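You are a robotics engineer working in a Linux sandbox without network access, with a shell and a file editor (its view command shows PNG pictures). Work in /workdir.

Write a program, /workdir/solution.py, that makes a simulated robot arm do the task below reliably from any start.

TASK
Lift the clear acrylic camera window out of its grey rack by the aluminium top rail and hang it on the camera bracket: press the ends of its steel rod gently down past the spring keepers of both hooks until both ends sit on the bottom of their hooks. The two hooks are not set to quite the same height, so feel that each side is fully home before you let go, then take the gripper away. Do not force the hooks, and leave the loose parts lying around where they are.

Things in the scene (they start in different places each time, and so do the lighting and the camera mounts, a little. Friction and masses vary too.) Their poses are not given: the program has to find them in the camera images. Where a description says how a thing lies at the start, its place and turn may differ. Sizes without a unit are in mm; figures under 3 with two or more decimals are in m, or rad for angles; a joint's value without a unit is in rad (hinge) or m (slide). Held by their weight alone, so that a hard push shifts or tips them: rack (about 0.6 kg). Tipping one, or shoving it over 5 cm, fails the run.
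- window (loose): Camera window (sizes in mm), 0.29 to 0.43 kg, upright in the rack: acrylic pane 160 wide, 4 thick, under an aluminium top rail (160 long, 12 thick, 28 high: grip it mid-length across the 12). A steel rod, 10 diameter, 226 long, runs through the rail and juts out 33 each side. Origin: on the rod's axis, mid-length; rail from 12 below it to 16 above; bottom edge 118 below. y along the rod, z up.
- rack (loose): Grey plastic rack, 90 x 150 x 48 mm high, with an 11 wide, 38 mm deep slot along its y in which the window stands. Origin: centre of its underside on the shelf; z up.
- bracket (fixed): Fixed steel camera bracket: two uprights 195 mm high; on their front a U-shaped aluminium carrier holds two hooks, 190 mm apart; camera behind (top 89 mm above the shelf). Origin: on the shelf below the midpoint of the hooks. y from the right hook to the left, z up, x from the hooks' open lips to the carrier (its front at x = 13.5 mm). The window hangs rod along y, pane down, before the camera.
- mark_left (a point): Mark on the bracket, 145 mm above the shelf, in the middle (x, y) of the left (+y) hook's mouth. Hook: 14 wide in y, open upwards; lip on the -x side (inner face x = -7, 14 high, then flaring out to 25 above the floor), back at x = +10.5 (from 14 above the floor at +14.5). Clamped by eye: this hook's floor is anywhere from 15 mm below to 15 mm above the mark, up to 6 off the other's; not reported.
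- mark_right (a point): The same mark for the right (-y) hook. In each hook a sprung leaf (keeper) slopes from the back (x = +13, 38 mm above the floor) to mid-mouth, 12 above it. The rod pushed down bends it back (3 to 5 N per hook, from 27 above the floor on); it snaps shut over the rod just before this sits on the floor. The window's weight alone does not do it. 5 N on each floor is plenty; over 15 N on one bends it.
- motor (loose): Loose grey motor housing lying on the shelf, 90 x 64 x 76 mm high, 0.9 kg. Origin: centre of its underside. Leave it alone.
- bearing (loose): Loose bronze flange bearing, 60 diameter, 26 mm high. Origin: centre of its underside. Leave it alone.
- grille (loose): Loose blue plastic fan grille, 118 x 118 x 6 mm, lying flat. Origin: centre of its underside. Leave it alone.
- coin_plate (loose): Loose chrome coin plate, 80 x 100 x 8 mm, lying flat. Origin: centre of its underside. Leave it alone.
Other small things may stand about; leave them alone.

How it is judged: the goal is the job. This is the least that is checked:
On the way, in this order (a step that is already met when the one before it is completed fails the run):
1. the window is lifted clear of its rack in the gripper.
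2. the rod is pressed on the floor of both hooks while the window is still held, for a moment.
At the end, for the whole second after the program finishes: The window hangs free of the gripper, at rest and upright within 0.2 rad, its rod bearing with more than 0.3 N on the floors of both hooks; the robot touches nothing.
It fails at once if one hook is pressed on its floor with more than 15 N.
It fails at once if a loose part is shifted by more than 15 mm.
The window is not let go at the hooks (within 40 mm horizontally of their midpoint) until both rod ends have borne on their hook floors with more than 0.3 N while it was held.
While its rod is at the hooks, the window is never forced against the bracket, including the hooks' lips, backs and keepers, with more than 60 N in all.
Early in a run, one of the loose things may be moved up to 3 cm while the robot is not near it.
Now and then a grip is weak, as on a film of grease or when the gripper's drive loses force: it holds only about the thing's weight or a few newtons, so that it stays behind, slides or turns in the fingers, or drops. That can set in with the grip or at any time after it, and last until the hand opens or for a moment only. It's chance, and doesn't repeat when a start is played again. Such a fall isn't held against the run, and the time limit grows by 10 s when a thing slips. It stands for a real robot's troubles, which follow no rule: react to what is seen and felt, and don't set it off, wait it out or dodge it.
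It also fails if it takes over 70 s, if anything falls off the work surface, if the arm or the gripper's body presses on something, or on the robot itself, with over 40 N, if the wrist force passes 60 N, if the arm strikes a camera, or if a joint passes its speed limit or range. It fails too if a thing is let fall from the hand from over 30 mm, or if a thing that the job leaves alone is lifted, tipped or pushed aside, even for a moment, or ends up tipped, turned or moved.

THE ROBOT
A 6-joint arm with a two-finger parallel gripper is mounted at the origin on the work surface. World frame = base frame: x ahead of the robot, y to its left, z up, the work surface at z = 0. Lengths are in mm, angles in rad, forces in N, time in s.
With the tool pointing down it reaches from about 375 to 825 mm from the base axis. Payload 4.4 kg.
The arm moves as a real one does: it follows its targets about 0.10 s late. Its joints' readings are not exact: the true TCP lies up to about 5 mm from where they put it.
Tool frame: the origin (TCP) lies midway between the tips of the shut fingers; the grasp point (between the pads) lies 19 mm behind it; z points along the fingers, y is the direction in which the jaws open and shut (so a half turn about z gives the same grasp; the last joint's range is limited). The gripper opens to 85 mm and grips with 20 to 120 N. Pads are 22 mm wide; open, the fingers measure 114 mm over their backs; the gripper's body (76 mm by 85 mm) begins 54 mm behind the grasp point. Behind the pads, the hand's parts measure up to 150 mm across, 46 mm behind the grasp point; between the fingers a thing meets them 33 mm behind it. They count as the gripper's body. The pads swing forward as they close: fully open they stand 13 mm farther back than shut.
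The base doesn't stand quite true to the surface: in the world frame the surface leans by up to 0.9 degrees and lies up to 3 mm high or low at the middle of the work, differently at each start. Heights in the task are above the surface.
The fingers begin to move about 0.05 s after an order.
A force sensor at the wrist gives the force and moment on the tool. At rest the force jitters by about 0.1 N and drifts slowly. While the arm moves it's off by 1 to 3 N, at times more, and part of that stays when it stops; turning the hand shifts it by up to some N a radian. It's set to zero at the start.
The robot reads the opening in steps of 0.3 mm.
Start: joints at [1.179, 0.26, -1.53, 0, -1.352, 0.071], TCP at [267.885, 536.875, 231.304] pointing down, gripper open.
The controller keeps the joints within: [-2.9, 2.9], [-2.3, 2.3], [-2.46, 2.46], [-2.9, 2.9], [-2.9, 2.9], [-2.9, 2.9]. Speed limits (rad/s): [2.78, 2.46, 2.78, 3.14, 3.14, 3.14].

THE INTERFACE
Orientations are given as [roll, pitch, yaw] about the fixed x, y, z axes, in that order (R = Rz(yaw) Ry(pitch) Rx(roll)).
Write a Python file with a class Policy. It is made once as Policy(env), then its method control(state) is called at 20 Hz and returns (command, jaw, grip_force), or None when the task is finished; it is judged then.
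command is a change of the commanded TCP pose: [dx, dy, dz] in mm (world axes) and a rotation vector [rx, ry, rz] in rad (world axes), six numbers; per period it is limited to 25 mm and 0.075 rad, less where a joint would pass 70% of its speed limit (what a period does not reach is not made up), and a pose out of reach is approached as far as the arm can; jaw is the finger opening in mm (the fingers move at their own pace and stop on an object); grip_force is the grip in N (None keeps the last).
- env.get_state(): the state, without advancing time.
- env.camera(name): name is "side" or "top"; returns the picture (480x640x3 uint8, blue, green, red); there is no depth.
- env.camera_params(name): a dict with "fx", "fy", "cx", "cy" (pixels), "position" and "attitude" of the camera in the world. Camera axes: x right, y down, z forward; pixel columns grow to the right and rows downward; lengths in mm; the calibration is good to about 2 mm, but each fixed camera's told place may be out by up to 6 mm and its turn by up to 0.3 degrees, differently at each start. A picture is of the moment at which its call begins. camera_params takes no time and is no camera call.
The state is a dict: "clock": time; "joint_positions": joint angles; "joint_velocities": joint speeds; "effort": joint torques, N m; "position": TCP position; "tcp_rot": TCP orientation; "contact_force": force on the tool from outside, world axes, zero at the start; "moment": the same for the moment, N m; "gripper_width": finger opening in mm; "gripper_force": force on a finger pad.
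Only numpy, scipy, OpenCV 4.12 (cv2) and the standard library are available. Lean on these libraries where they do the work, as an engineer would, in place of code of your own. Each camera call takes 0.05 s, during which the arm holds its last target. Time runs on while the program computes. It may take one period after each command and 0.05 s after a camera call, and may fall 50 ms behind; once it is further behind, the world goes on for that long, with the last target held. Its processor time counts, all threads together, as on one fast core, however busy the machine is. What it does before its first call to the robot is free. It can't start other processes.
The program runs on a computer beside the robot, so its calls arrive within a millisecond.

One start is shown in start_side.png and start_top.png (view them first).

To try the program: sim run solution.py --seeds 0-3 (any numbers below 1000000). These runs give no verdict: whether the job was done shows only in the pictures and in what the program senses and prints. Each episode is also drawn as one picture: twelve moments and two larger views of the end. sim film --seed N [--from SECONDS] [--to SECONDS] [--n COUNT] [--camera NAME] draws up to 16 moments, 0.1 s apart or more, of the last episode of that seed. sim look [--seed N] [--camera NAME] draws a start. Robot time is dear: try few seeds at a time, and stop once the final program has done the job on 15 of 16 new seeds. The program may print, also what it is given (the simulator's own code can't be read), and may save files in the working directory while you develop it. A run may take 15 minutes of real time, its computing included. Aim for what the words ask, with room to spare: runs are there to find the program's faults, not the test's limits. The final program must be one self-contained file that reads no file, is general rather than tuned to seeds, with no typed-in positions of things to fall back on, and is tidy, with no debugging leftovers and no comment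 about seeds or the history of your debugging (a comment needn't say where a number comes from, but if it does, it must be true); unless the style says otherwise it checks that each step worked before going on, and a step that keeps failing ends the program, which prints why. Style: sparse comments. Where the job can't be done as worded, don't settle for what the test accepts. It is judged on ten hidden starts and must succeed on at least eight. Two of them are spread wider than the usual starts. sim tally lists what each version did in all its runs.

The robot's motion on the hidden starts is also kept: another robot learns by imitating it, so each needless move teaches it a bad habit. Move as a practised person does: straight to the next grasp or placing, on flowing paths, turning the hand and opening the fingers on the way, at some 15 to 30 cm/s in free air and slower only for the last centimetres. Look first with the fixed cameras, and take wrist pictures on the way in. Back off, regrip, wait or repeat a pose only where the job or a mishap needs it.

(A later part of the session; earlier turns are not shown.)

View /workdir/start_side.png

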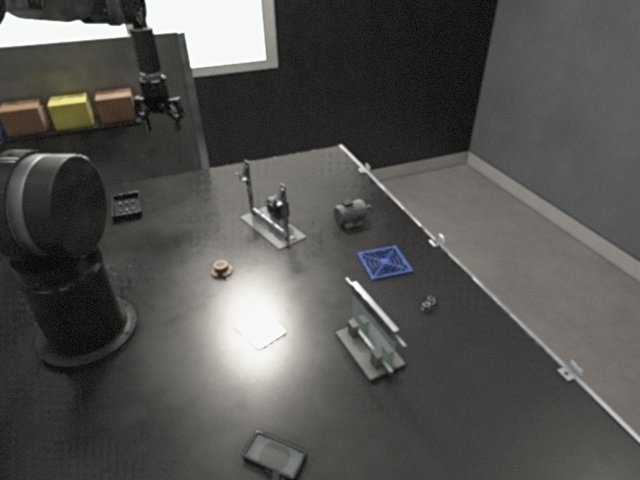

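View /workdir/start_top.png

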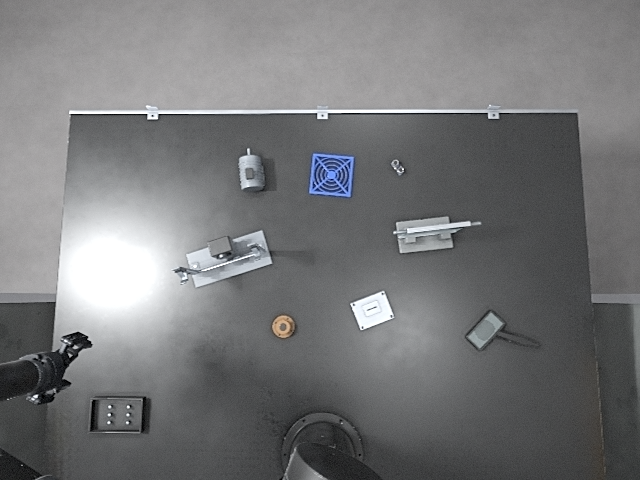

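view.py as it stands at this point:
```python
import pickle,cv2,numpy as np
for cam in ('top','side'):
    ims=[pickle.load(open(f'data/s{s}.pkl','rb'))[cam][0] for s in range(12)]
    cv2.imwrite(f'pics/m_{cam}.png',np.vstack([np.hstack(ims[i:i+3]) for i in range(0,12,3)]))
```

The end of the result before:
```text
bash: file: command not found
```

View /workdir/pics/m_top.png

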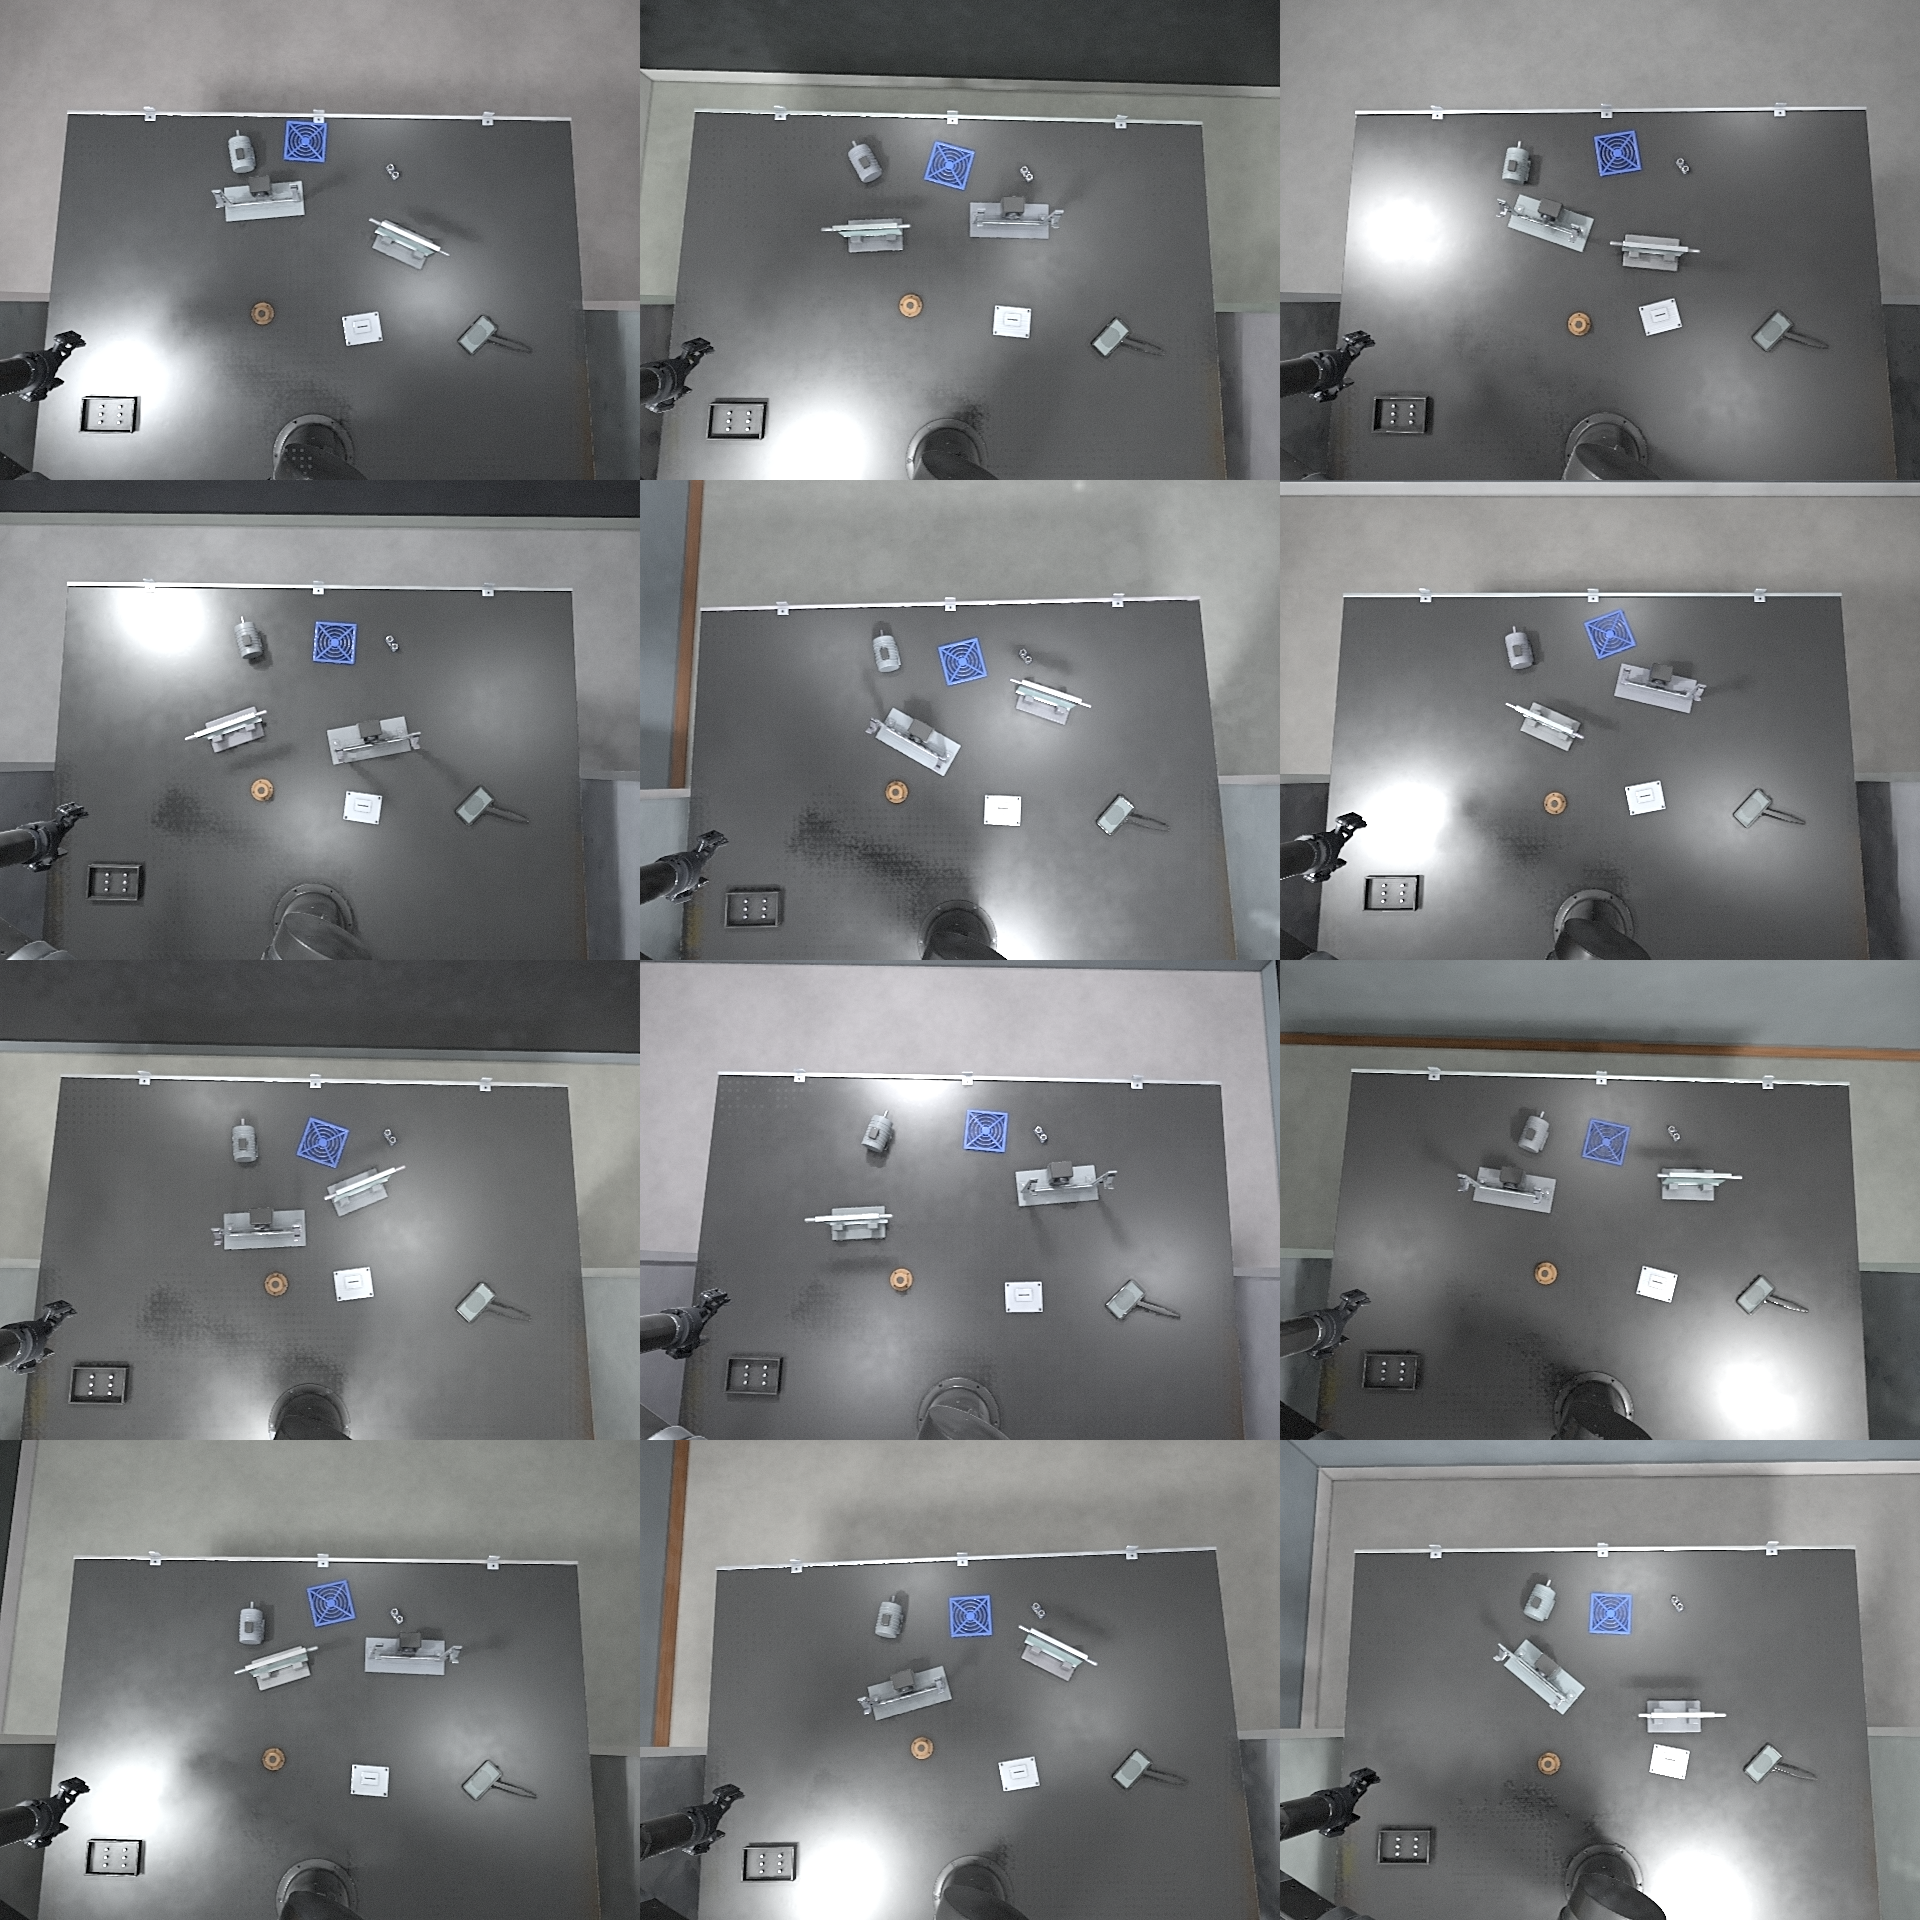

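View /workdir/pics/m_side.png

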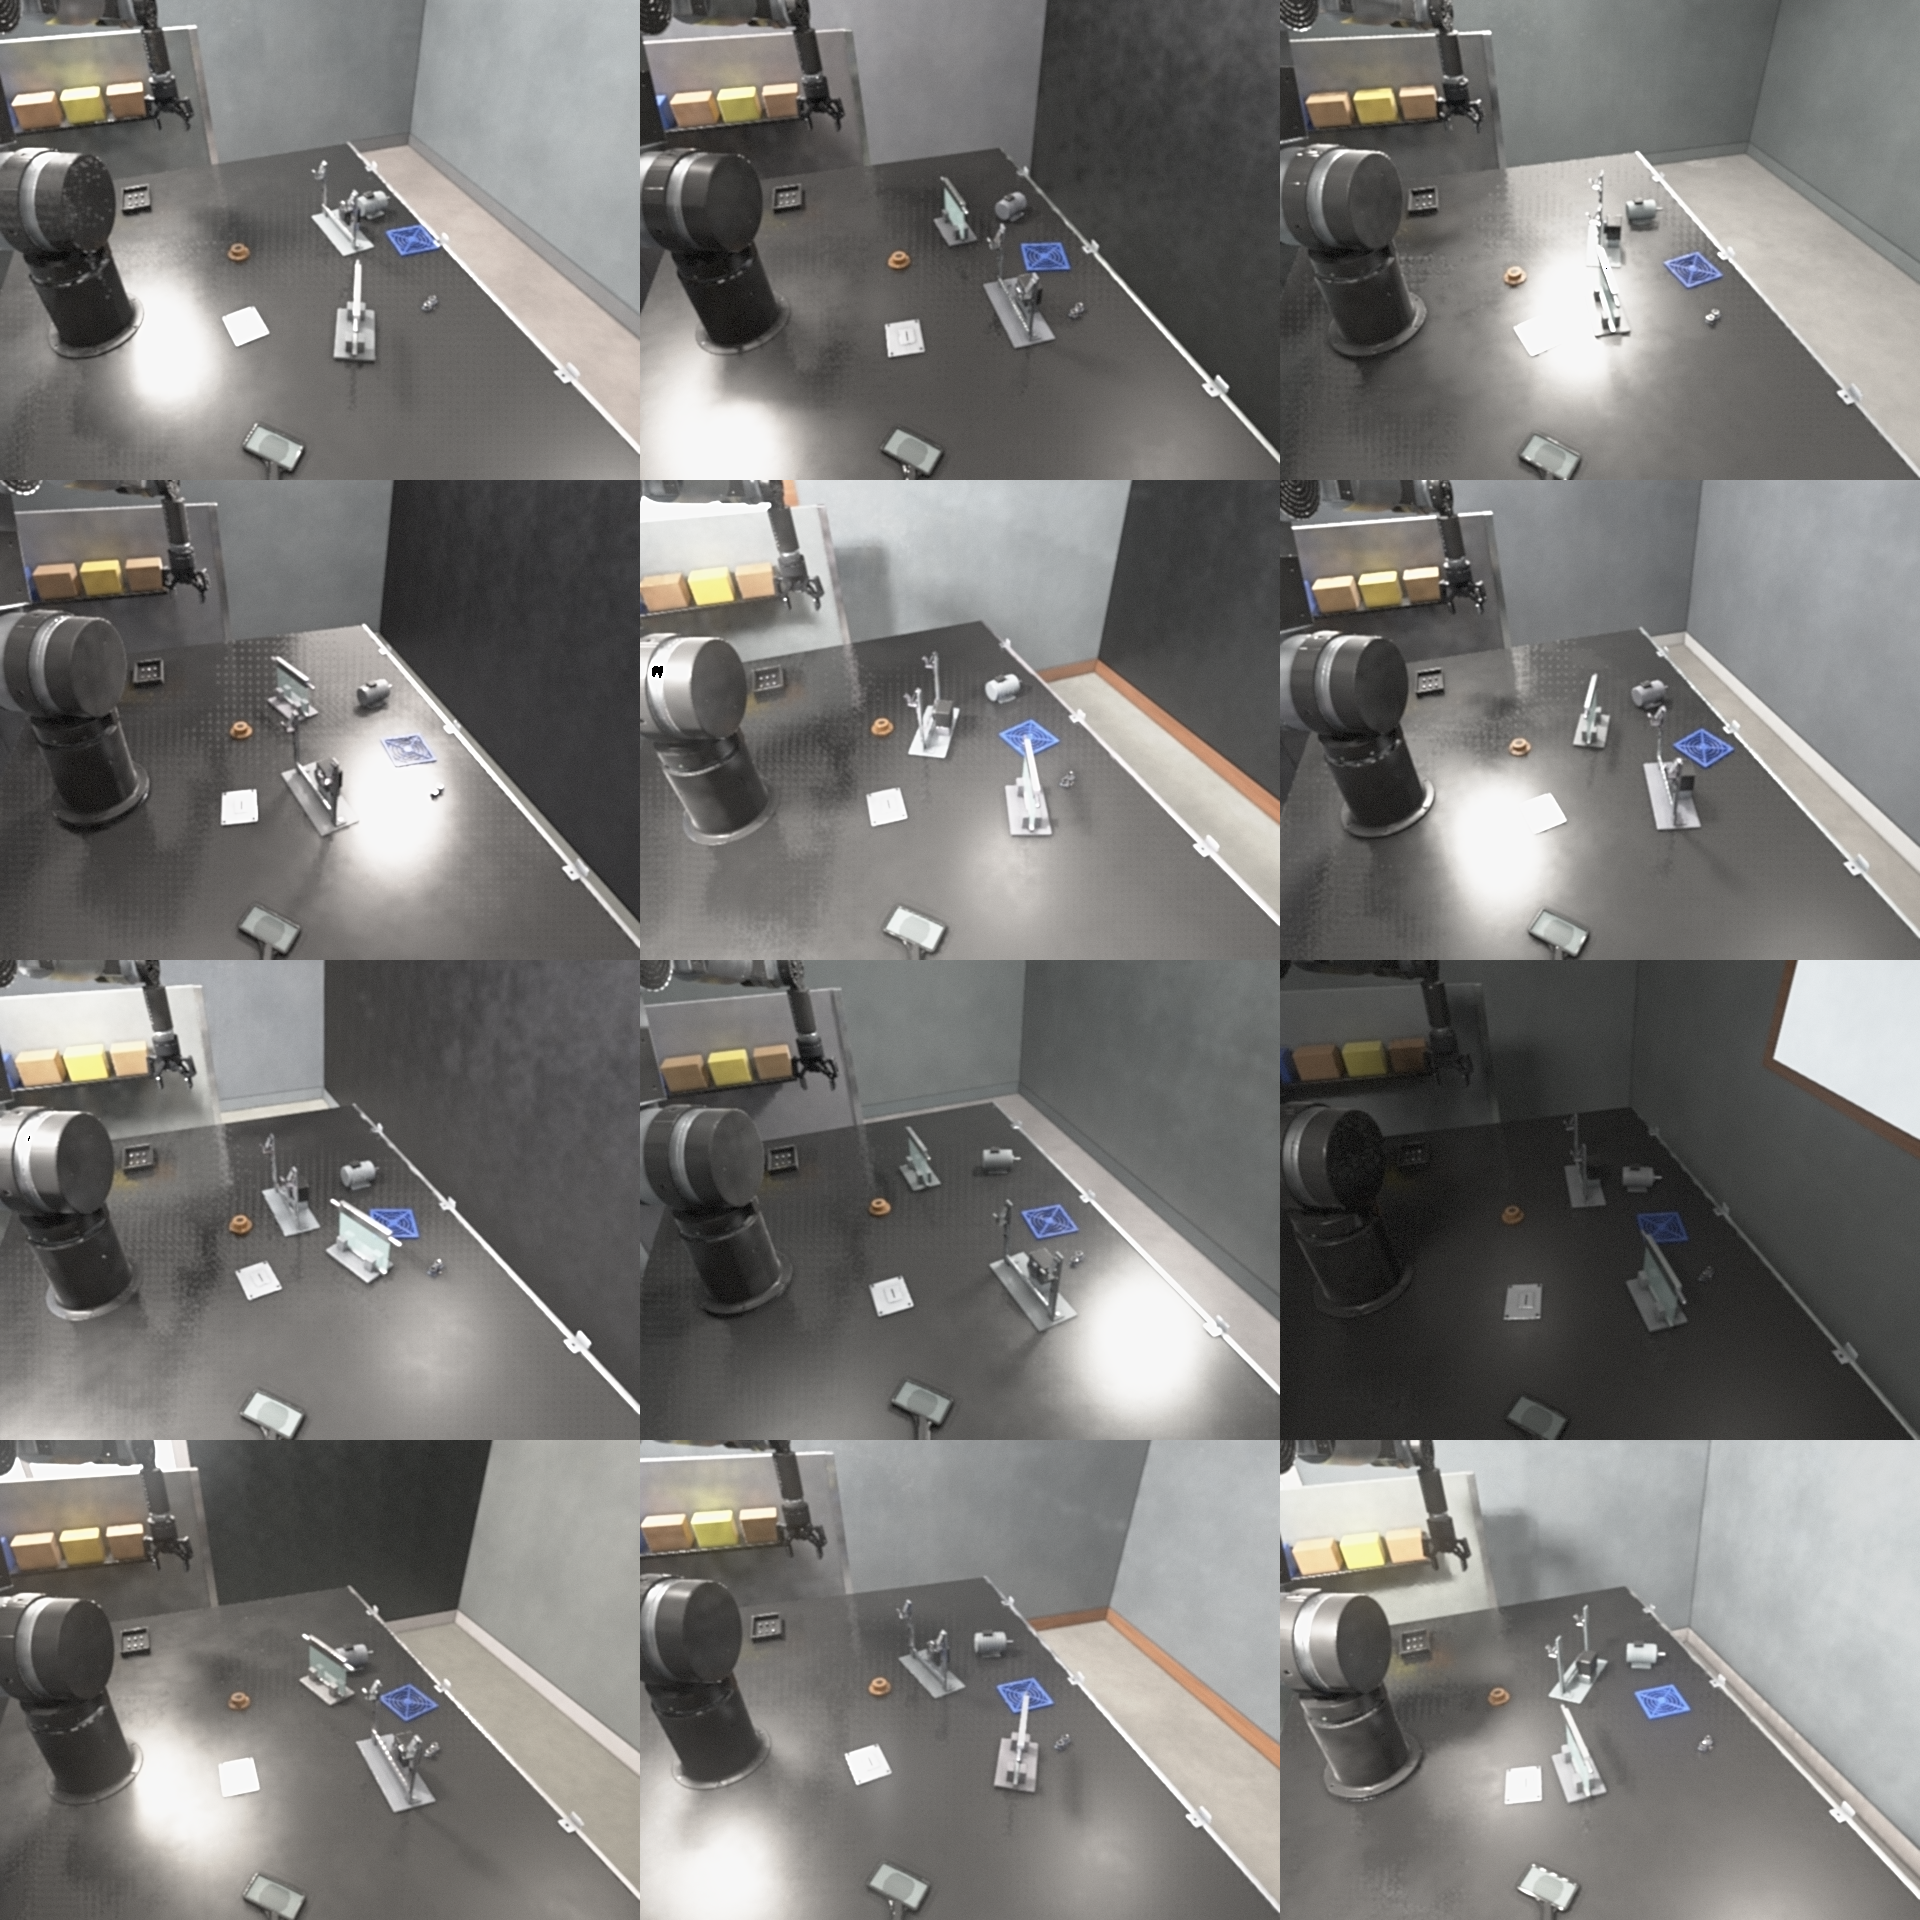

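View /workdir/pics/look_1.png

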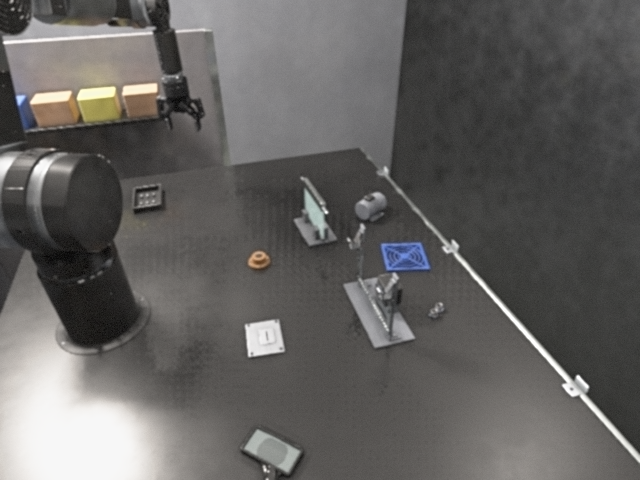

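```bash
cd /workdir; ls data | wc -l; cat > common.py <<'E'
import pickle,cv2,numpy as np
from scipy.spatial.transform import Rotation as Rot
def load(s): return pickle.load(open(f'data/s{s}.pkl','rb'))
def proj(p,P):
    R=Rot.from_euler('xyz',p['attitude']).as_matrix()
    q=(np.asarray(P,float)-p['position'])@R
    return np.stack([p['fx']*q[...,0]/q[...,2]+p['cx'],p['fy']*q[...,1]/q[...,2]+p['cy']],-1)
def back(p,uv,z):
    R=Rot.from_euler('xyz',p['attitude']).as_matrix()
    d=R@np.array([(uv[0]-p['cx'])/p['fx'],(uv[1]-p['cy'])/p['fy'],1])
    return p['position']+d*(z-p['position'][2])/d[2]
E
cat > view.py <<'E'
from common import *
B={0:(264,200),1:(370,220),4:(275,262),7:(417,225),6:(264,270),11:(265,237)}
W={0:(403,245),1:(235,236),4:(403,225),7:(218,262),6:(358,232),11:(394,276)}
for nm,T in(('b',B),('w',W)):
  rows=[]
  for s,uv in T.items():
    d=load(s);P=back(d['top_p'],uv,0);print(nm,s,P);r=[]
    for cam in('top','side'):
        c=proj(d[cam+'_p'],P+[0,0,70]).astype(int)
        im=np.mean(d[cam],0).astype(np.uint8)[c[1]-65:c[1]+65,c[0]-65:c[0]+65]
        r.append(cv2.resize(im,(520,520),interpolation=cv2.INTER_CUBIC))
    rows.append(np.hstack(r))
  cv2.imwrite(f'pics/z_{nm}.png',np.vstack([np.hstack(rows[i:i+2]) for i in(0,2,4)]))
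d=load(0);print(np.std(np.array(d['top'],float),0).mean(),np.std(np.array(d['side'],float),0).mean())
E
python3 view.py
```

View /workdir/pics/z_b.png

View /workdir/pics/z_w.png

```text
40
b 0 [697.67157759 153.60487421   0.        ]
b 1 [ 644.03985404 -163.09545248    0.        ]
b 4 [537.8748061  109.96230326   0.        ]
b 7 [ 636.87289368 -266.6294158     0.        ]
b 6 [509.99513734 134.08715667   0.        ]
b 11 [562.53479773 167.88005021   0.        ]
w 0 [ 569.75830583 -248.03518324    0.        ]
w 1 [591.05004858 217.84674918   0.        ]
w 4 [ 635.04740393 -261.92546781    0.        ]
w 7 [515.53122034 297.07829747   0.        ]
w 6 [ 623.09212562 -128.56507318    0.        ]
w 11 [ 449.22639463 -201.65999308    0.        ]
1.8954301821199782 1.408497225295036
```

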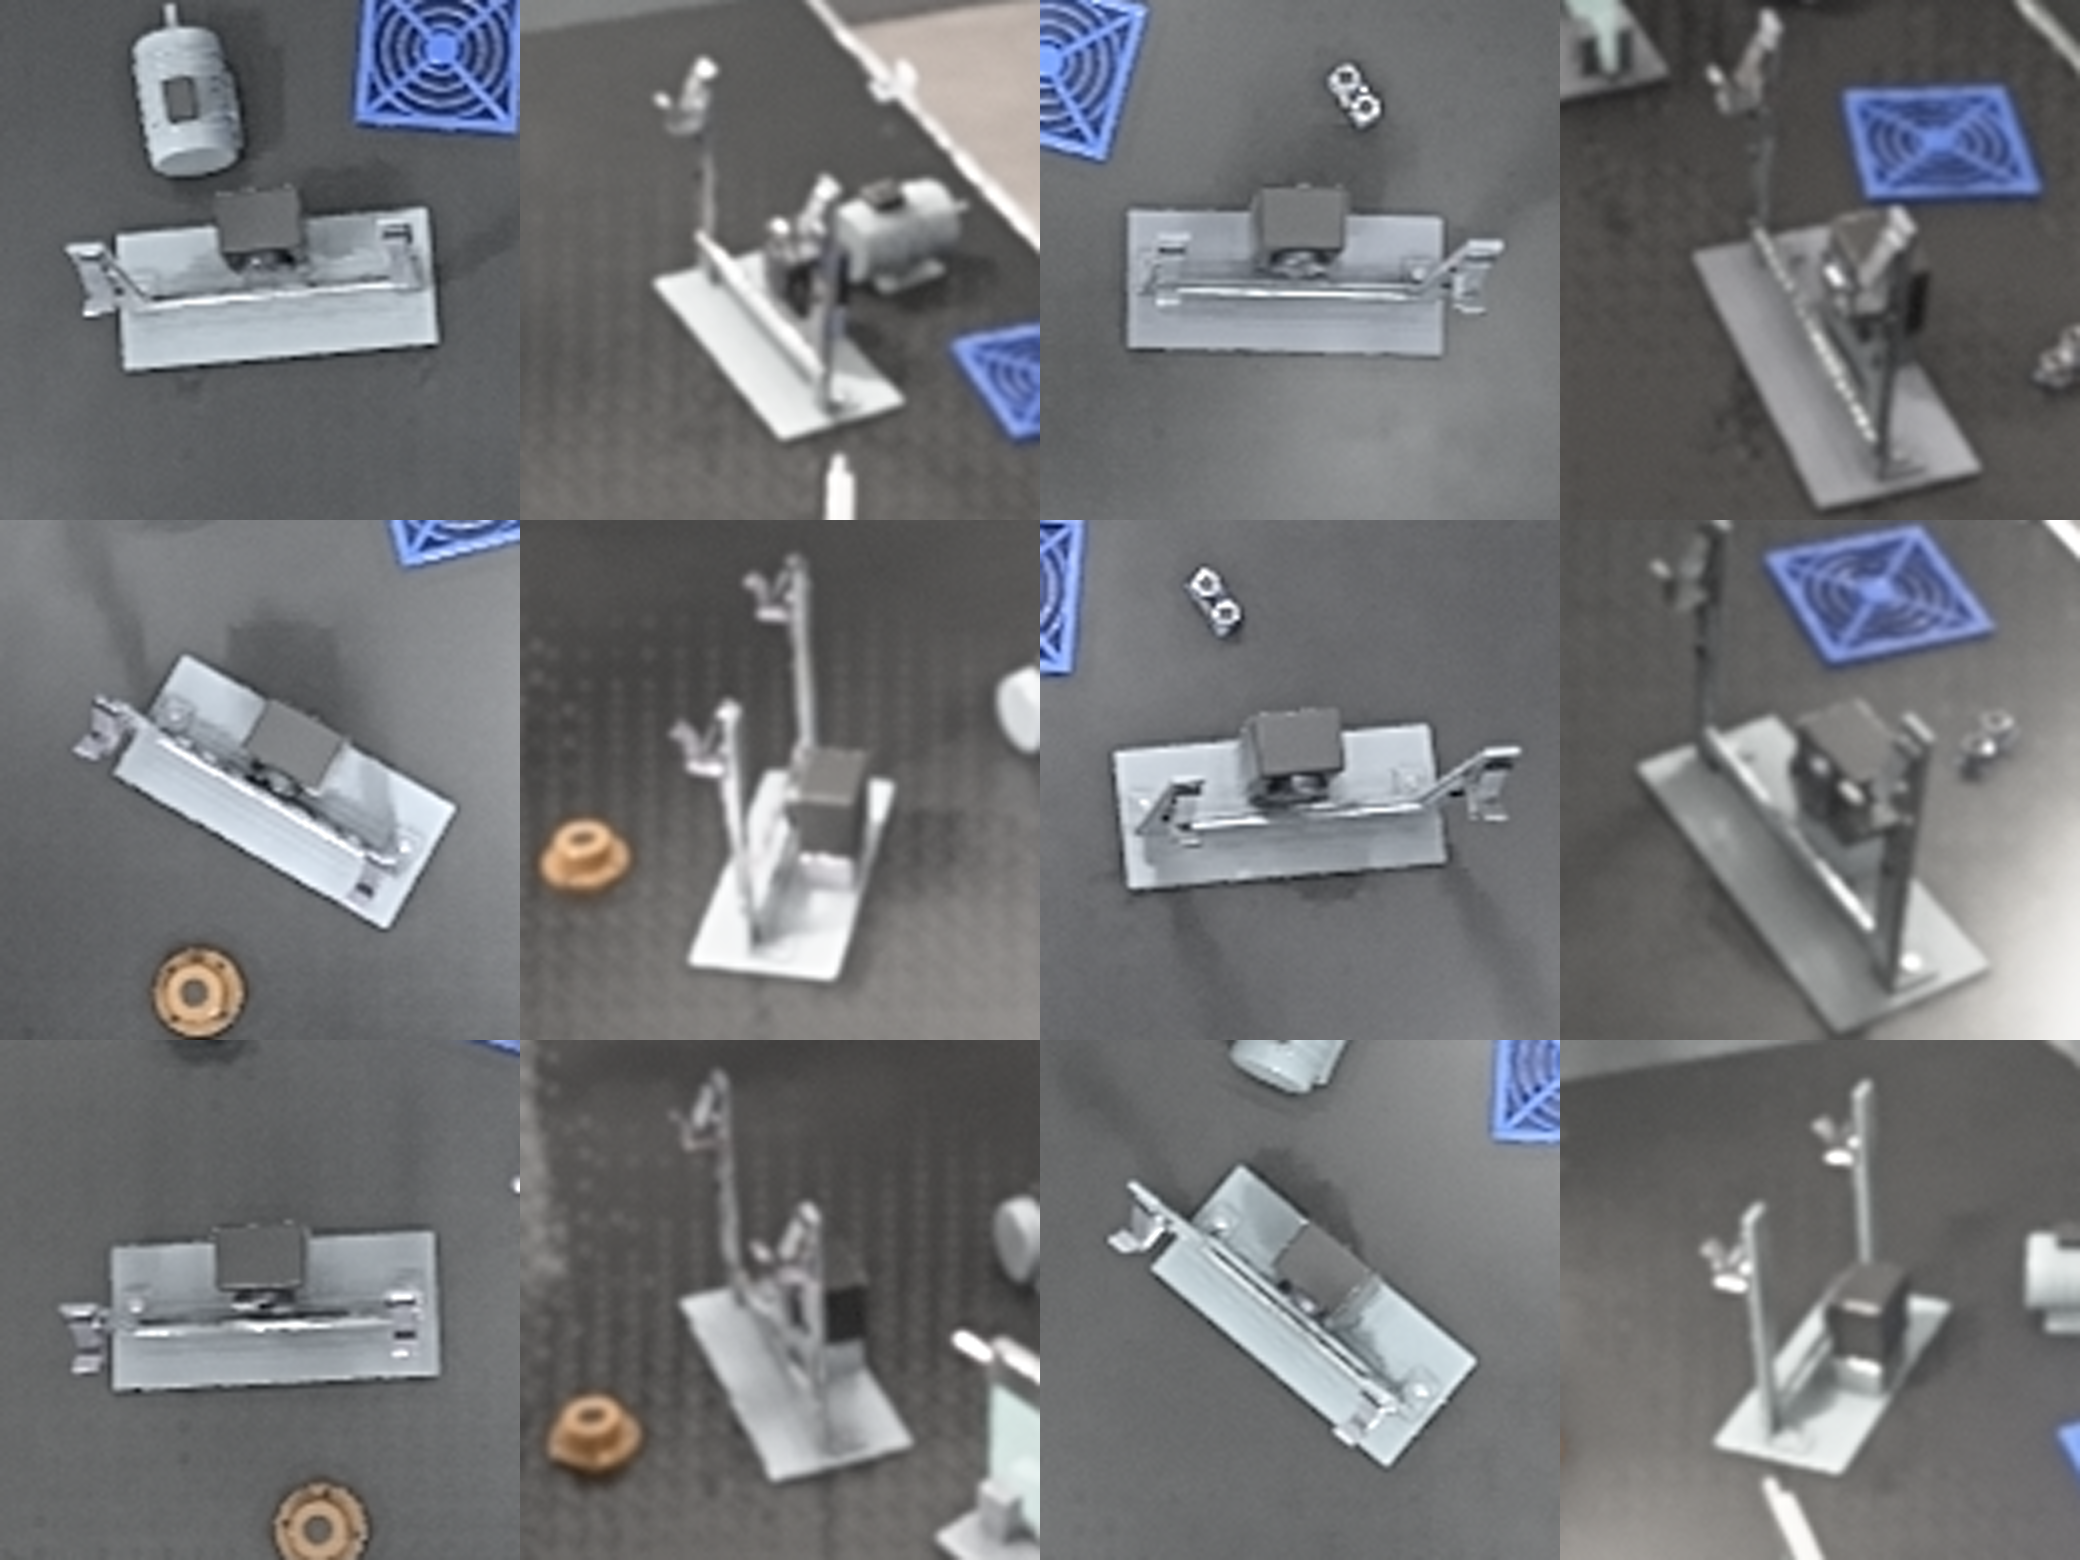

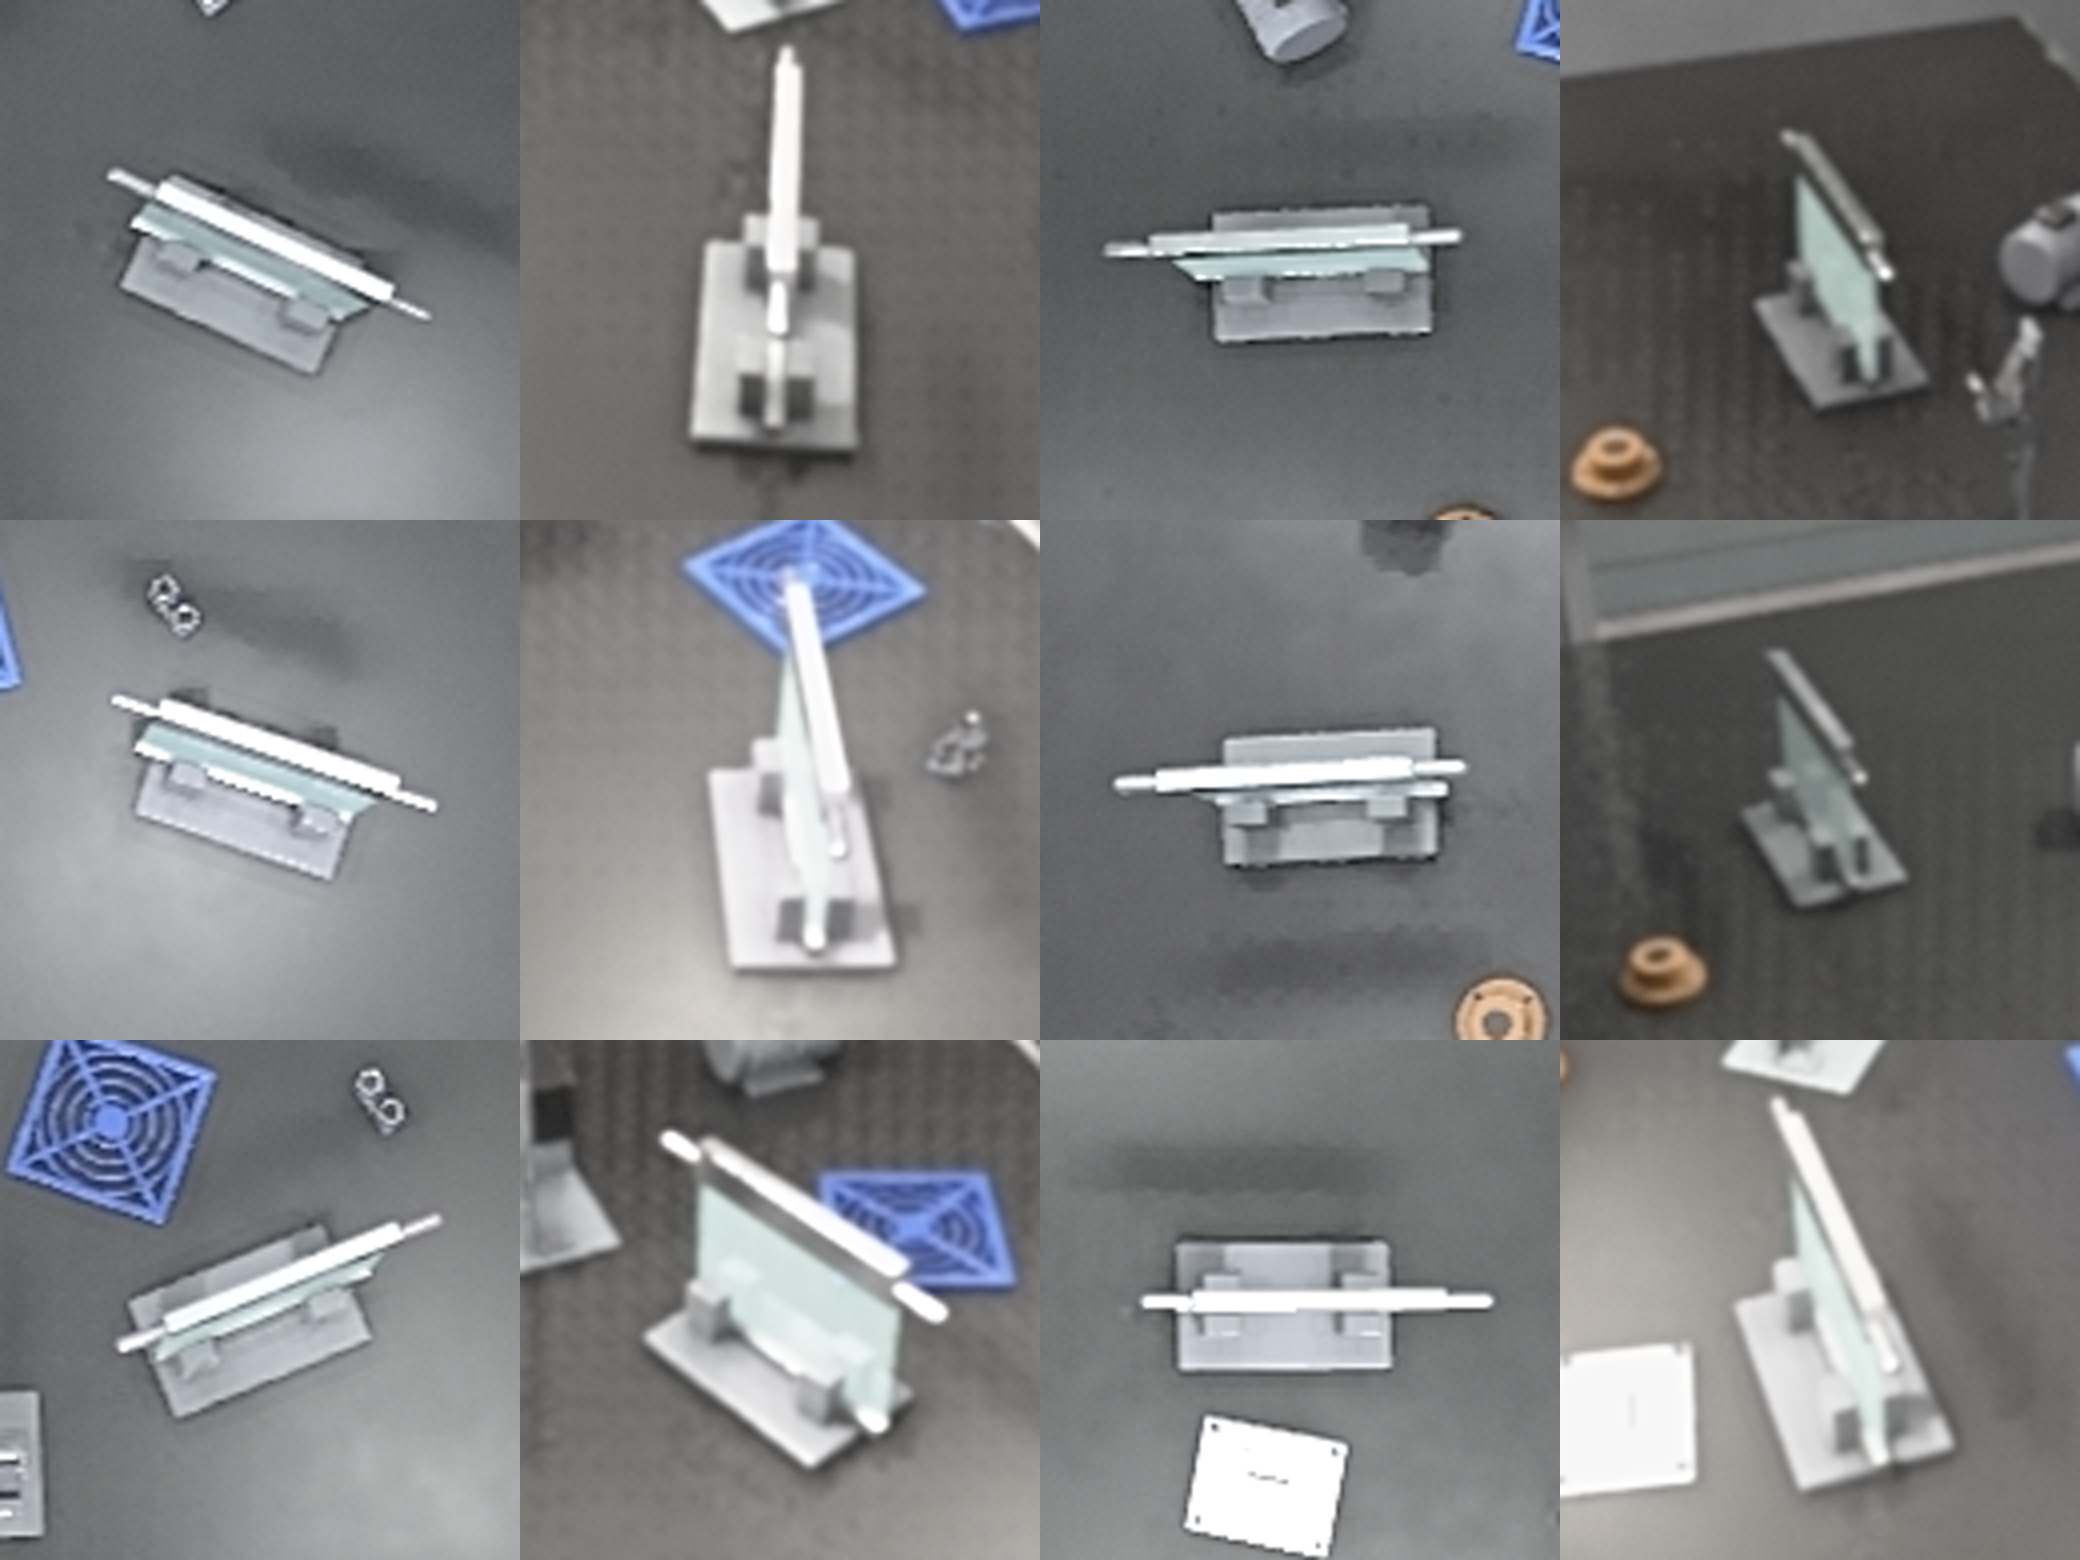

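```bash
cd /workdir; cat > v0.py <<'E'
from common import *
from scipy.ndimage import map_coordinates
from scipy.optimize import least_squares
import time
def gray(d,c): return np.mean(d[c],(0,3)).astype(np.float32)
def tf(pose,P):
    c,s=np.cos(pose[2]),np.sin(pose[2]);P=np.asarray(P,float)
    return np.stack([pose[0]+c*P[...,0]-s*P[...,1],pose[1]+s*P[...,0]+c*P[...,1],P[...,2]],-1)
def samp(g,p,P):
    uv=proj(p,P).astype(np.float32); return cv2.remap(g,uv[...,0],uv[...,1],cv2.INTER_CUBIC)
def rect(a,b,st=5):
    o=[]
    for s in(-1,1):
        o+=[(s*a,y,s,0) for y in np.arange(-b+3,b-2,st)]+[(x,s*b,0,s) for x in np.arange(-a+3,a-2,st)]
    return np.array(o,float)
def search(g,p,z,E):
    r=3.;X,Y=np.meshgrid(np.arange(250,950,r),np.arange(-560,560,r),indexing='ij')
    im=cv2.GaussianBlur(samp(g,p,np.stack([X,Y,X*0+z],-1)),(0,0),.8)
    gx,gy=np.gradient(im);m=np.hypot(gx,gy)+5;gx/=m;gy/=m
    best=(0,)
    for a in np.radians(np.arange(-90,90,2.5)):
        R=np.array([[np.cos(a),-np.sin(a)],[np.sin(a),np.cos(a)]])
        q=np.rint(E[:,:2]@R.T/r).astype(int)+43;n=E[:,2:]@R.T;S=0
        for G,k in((gx,0),(gy,1)):
            K=np.zeros((87,87),np.float32);np.add.at(K,(q[:,0],q[:,1]),-n[:,k]/len(E));S=S+cv2.filter2D(G,-1,K,borderType=0)
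        i=np.unravel_index(S.argmax(),S.shape)
        if S[i]>best[0]:best=(S[i],X[i],Y[i],a)
    return best
def fitrect(g,p,z,v):
    v=np.array(v,float)
    for it in range(3):
        E=rect(v[3],v[4],3);t=np.arange(-7,7.01,.25)
        P=E[:,None,:2]+t[None,:,None]*E[:,None,2:];P=np.concatenate([P,P[...,:1]*0+z],-1)
        W=tf(v,P);I=samp(g,p,W);D=-np.gradient(cv2.GaussianBlur(I,(21,1),4),axis=1);k=D.argmax(1);Q=W[np.arange(len(k)),k,:2]
        def f(u):
            c,s=np.cos(u[2]),np.sin(u[2]);L=(Q-u[:2])@np.array([[c,-s],[s,c]])
            return (L*E[:,2:]).sum(1)-abs(E[:,2:])@u[3:]
        v=least_squares(f,v,loss='cauchy',f_scale=.6).x
    return v
if __name__=='__main__':
  out={}
  np.set_printoptions(precision=2,suppress=True,linewidth=170)
  for s in range(40):
    d=load(s);g=gray(d,'top');p=d['top_p'];t=time.time()
    b=search(g,p,5,rect(50,112));w=search(g,p,140,np.vstack([rect(6,80),rect(5,113)]))
    t=time.time()-t
    v=fitrect(g,p,5,[*b[1:],50,112]);u=fitrect(g,p,144,[*w[1:],6,80]);out[s]=(v,u)
    print(s,'%.2f'%b[0],v,'%.2f'%w[0],u,'%.2f'%t)
  pickle.dump(out,open('poses.pkl','wb'))
E
python3 v0.py
cat > avg.py <<'E'
from v0 import *
po=pickle.load(open('poses.pkl','rb'));D={s:load(s) for s in po};G={s:gray(D[s],'top') for s in po}
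X,Y=np.meshgrid(np.arange(100,-50,-.4),np.arange(130,-130,-.4),indexing='ij');ims=[]
for z in(5,30,45,89,145,170,185,195):
    A=np.array([samp(G[s],D[s]['top_p'],tf(po[s][0],np.stack([X-20,Y,X*0+z],-1))) for s in po])
    im=cv2.cvtColor(np.clip((A.mean(0)-60)*1.6,0,255).astype(np.uint8),8)
    for x in range(-40,100,10):cv2.line(im,(0,int((100-x)/.4)),(12 if x else 30,int((100-x)/.4)),(0,0,255))
    for y in range(-120,130,10):cv2.line(im,(int((130-y)/.4),0),(int((130-y)/.4),12 if y%50 else 25),(0,0,255))
    cv2.putText(im,str(z),(30,50),0,.8,(0,255,0),2);ims.append(im)
cv2.imwrite('pics/avg.png',np.vstack([np.hstack(ims[i:i+2]) for i in(0,2,4,6)]))
E
python3 avg.py
```

View /workdir/pics/avg.png

```text
0 0.78 [694.42 154.1    0.1   50.22 113.7 ] 0.88 [896.28 126.16  -0.     5.42  81.78] 1.20
1 0.71 [ 643.17 -159.27   -0.     49.35  111.79] 0.87 [ 887.9  -171.12    0.      4.93   70.09] 1.06
2 0.76 [624.51 160.15  -0.33  49.9  113.43] 0.85 [ 893.38 -313.45   -0.01    4.26   77.53] 1.16
3 0.76 [ 501.19 -154.88    0.2    49.83  112.77] 0.86 [897.01 129.01   0.     5.33  74.48] 1.11
4 0.84 [539.93 101.97  -0.54  49.96 112.58] 0.87 [892.8  245.65  -0.     5.    81.75] 1.12
5 0.75 [ 666.75 -181.06   -0.24   49.53  111.85] 0.88 [893.87 136.93  -0.     5.19  86.73] 1.16
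6 0.73 [511.85 132.89   0.07  50.03 112.97] 0.86 [892.22 227.06   0.     5.08  83.03] 1.18
7 0.75 [ 635.56 -263.64    0.11   50.09  112.54] 0.84 [512.21 289.85   0.08   6.41  80.81] 1.15
8 0.73 [604.75 239.21  -0.14  49.84 112.92] 0.88 [ 893.37 -144.55   -0.      5.31   68.31] 1.15
9 0.74 [ 671.37 -235.62   -0.03   49.75  113.12] 0.88 [ 899.43 -135.07    0.      4.7    79.11] 1.15
10 0.73 [551.85 166.49   0.24  49.78 112.89] 0.87 [890.4  170.36  -0.     5.34  75.96] 1.09
11 0.85 [564.55 170.58  -0.7   50.04 112.43] 0.87 [ 887.39 -278.89   -0.      5.14   78.78] 1.13
12 0.75 [ 590.89 -145.61    0.     49.81  113.14] 0.85 [892.88 312.13   0.01   4.28  76.87] 1.15
13 0.76 [ 667.38 -164.05    0.08   49.91  112.98] 0.86 [ 902.09 -306.25    0.      4.44   78.01] 1.11
14 0.78 [ 549.45 -154.27    0.32   49.85  112.93] 0.85 [896.03 142.2    0.01   4.21  73.95] 1.11
15 0.62 [602.27 134.31  -0.54  49.08 112.37] 0.86 [ 895.77 -260.42   -0.      4.95   82.55] 1.11
16 0.80 [ 539.34 -298.66    0.43   50.08  113.18] 0.85 [886.39 129.29   0.     4.45  75.28] 1.14
17 0.77 [488.8  220.96   0.18  49.91 113.25] 0.87 [ 886.82 -147.28   -0.01    4.93   87.22] 1.15
18 0.71 [ 602.62 -128.06   -0.09   49.57  111.87] 0.87 [ 896.37 -157.89   -0.01    5.21   73.19] 1.16
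19 0.59 [ 562.98 -271.51   -0.13   48.86  111.02] 0.86 [ 898.34 -199.84    0.      4.41   78.51] 1.11
20 0.74 [ 492.89 -302.23   -0.12   50.2   114.01] 0.87 [895.14 132.83   0.01   5.09  78.12] 1.09
21 0.68 [562.7  295.66  -0.29  49.9  113.01] 0.82 [ 907.29 -133.34   -0.      4.49   71.38] 1.09
22 0.77 [ 574.5  -205.18   -0.     50.    113.39] 0.87 [580.14 273.34   0.53   6.99  79.82] 1.14
23 0.74 [662.65 258.36   0.09  49.57 112.64] 0.87 [466.67 -73.32  -0.08   5.98  79.03] 1.13
24 0.79 [ 471.66 -100.33    0.14   49.64  112.38] 0.87 [890.61 315.78  -0.     4.69  79.74] 1.15
25 0.73 [455.66 103.68   0.1   49.57 112.12] 0.82 [ 888.67 -161.14    0.01    5.46   75.26] 1.20
26 0.74 [546.34 136.76  -0.05  49.64 112.39] 0.87 [889.74 293.63  -0.01   5.03  76.21] 1.14
27 0.74 [ 662.05 -130.41    0.33   50.13  113.08] 0.83 [ 901.36 -137.65   -0.      5.95   76.26] 1.10
28 0.72 [437.11 282.96   0.77  50.05 112.81] 0.85 [ 683.26 -133.14   -0.13    6.96   81.18] 1.15
29 0.73 [612.97 172.61   0.02  49.13 111.64] 0.86 [893.22 153.27   0.01   5.15  79.66] 1.17
30 0.70 [508.26 308.55  -0.21  49.2  111.73] 0.82 [ 889.27 -319.41    0.01    4.18   82.37] 1.11
31 0.73 [ 684.6  -286.66   -0.36   50.46  112.65] 0.87 [899.08 141.2   -0.     5.16  80.46] 1.09
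32 0.76 [ 631.56 -231.38    0.17   50.1   113.43] 0.87 [896.54 136.44  -0.     5.28  86.08] 1.17
33 0.77 [ 589.9  -146.37    0.27   49.86  113.07] 0.86 [894.78 223.34  -0.     5.21  80.33] 1.13
34 0.65 [451.4  282.78   0.47  49.16 112.18] 0.87 [ 438.2  -153.47   -0.17    6.12   80.16] 1.12
35 0.77 [ 561.05 -278.27    0.22   49.88  112.72] 0.86 [ 895.47 -271.93    0.      5.22   72.55] 1.04
36 0.69 [506.3  183.41   0.42  49.68 112.72] 0.87 [ 895.81 -293.81   -0.      5.4    84.47] 1.11
37 0.75 [ 555.42 -115.66    0.22   49.95  113.31] 0.86 [897.61 205.8    0.01   4.98  77.69] 1.14
38 0.76 [514.72 159.95  -0.34  49.81 112.36] 0.85 [ 901.28 -135.96    0.02    5.47   83.32] 1.18
39 0.39 [ 611.03 -289.87   -0.53   47.85  110.54] 0.86 [ 893.64 -159.66    0.01    5.36   83.25] 1.14
```

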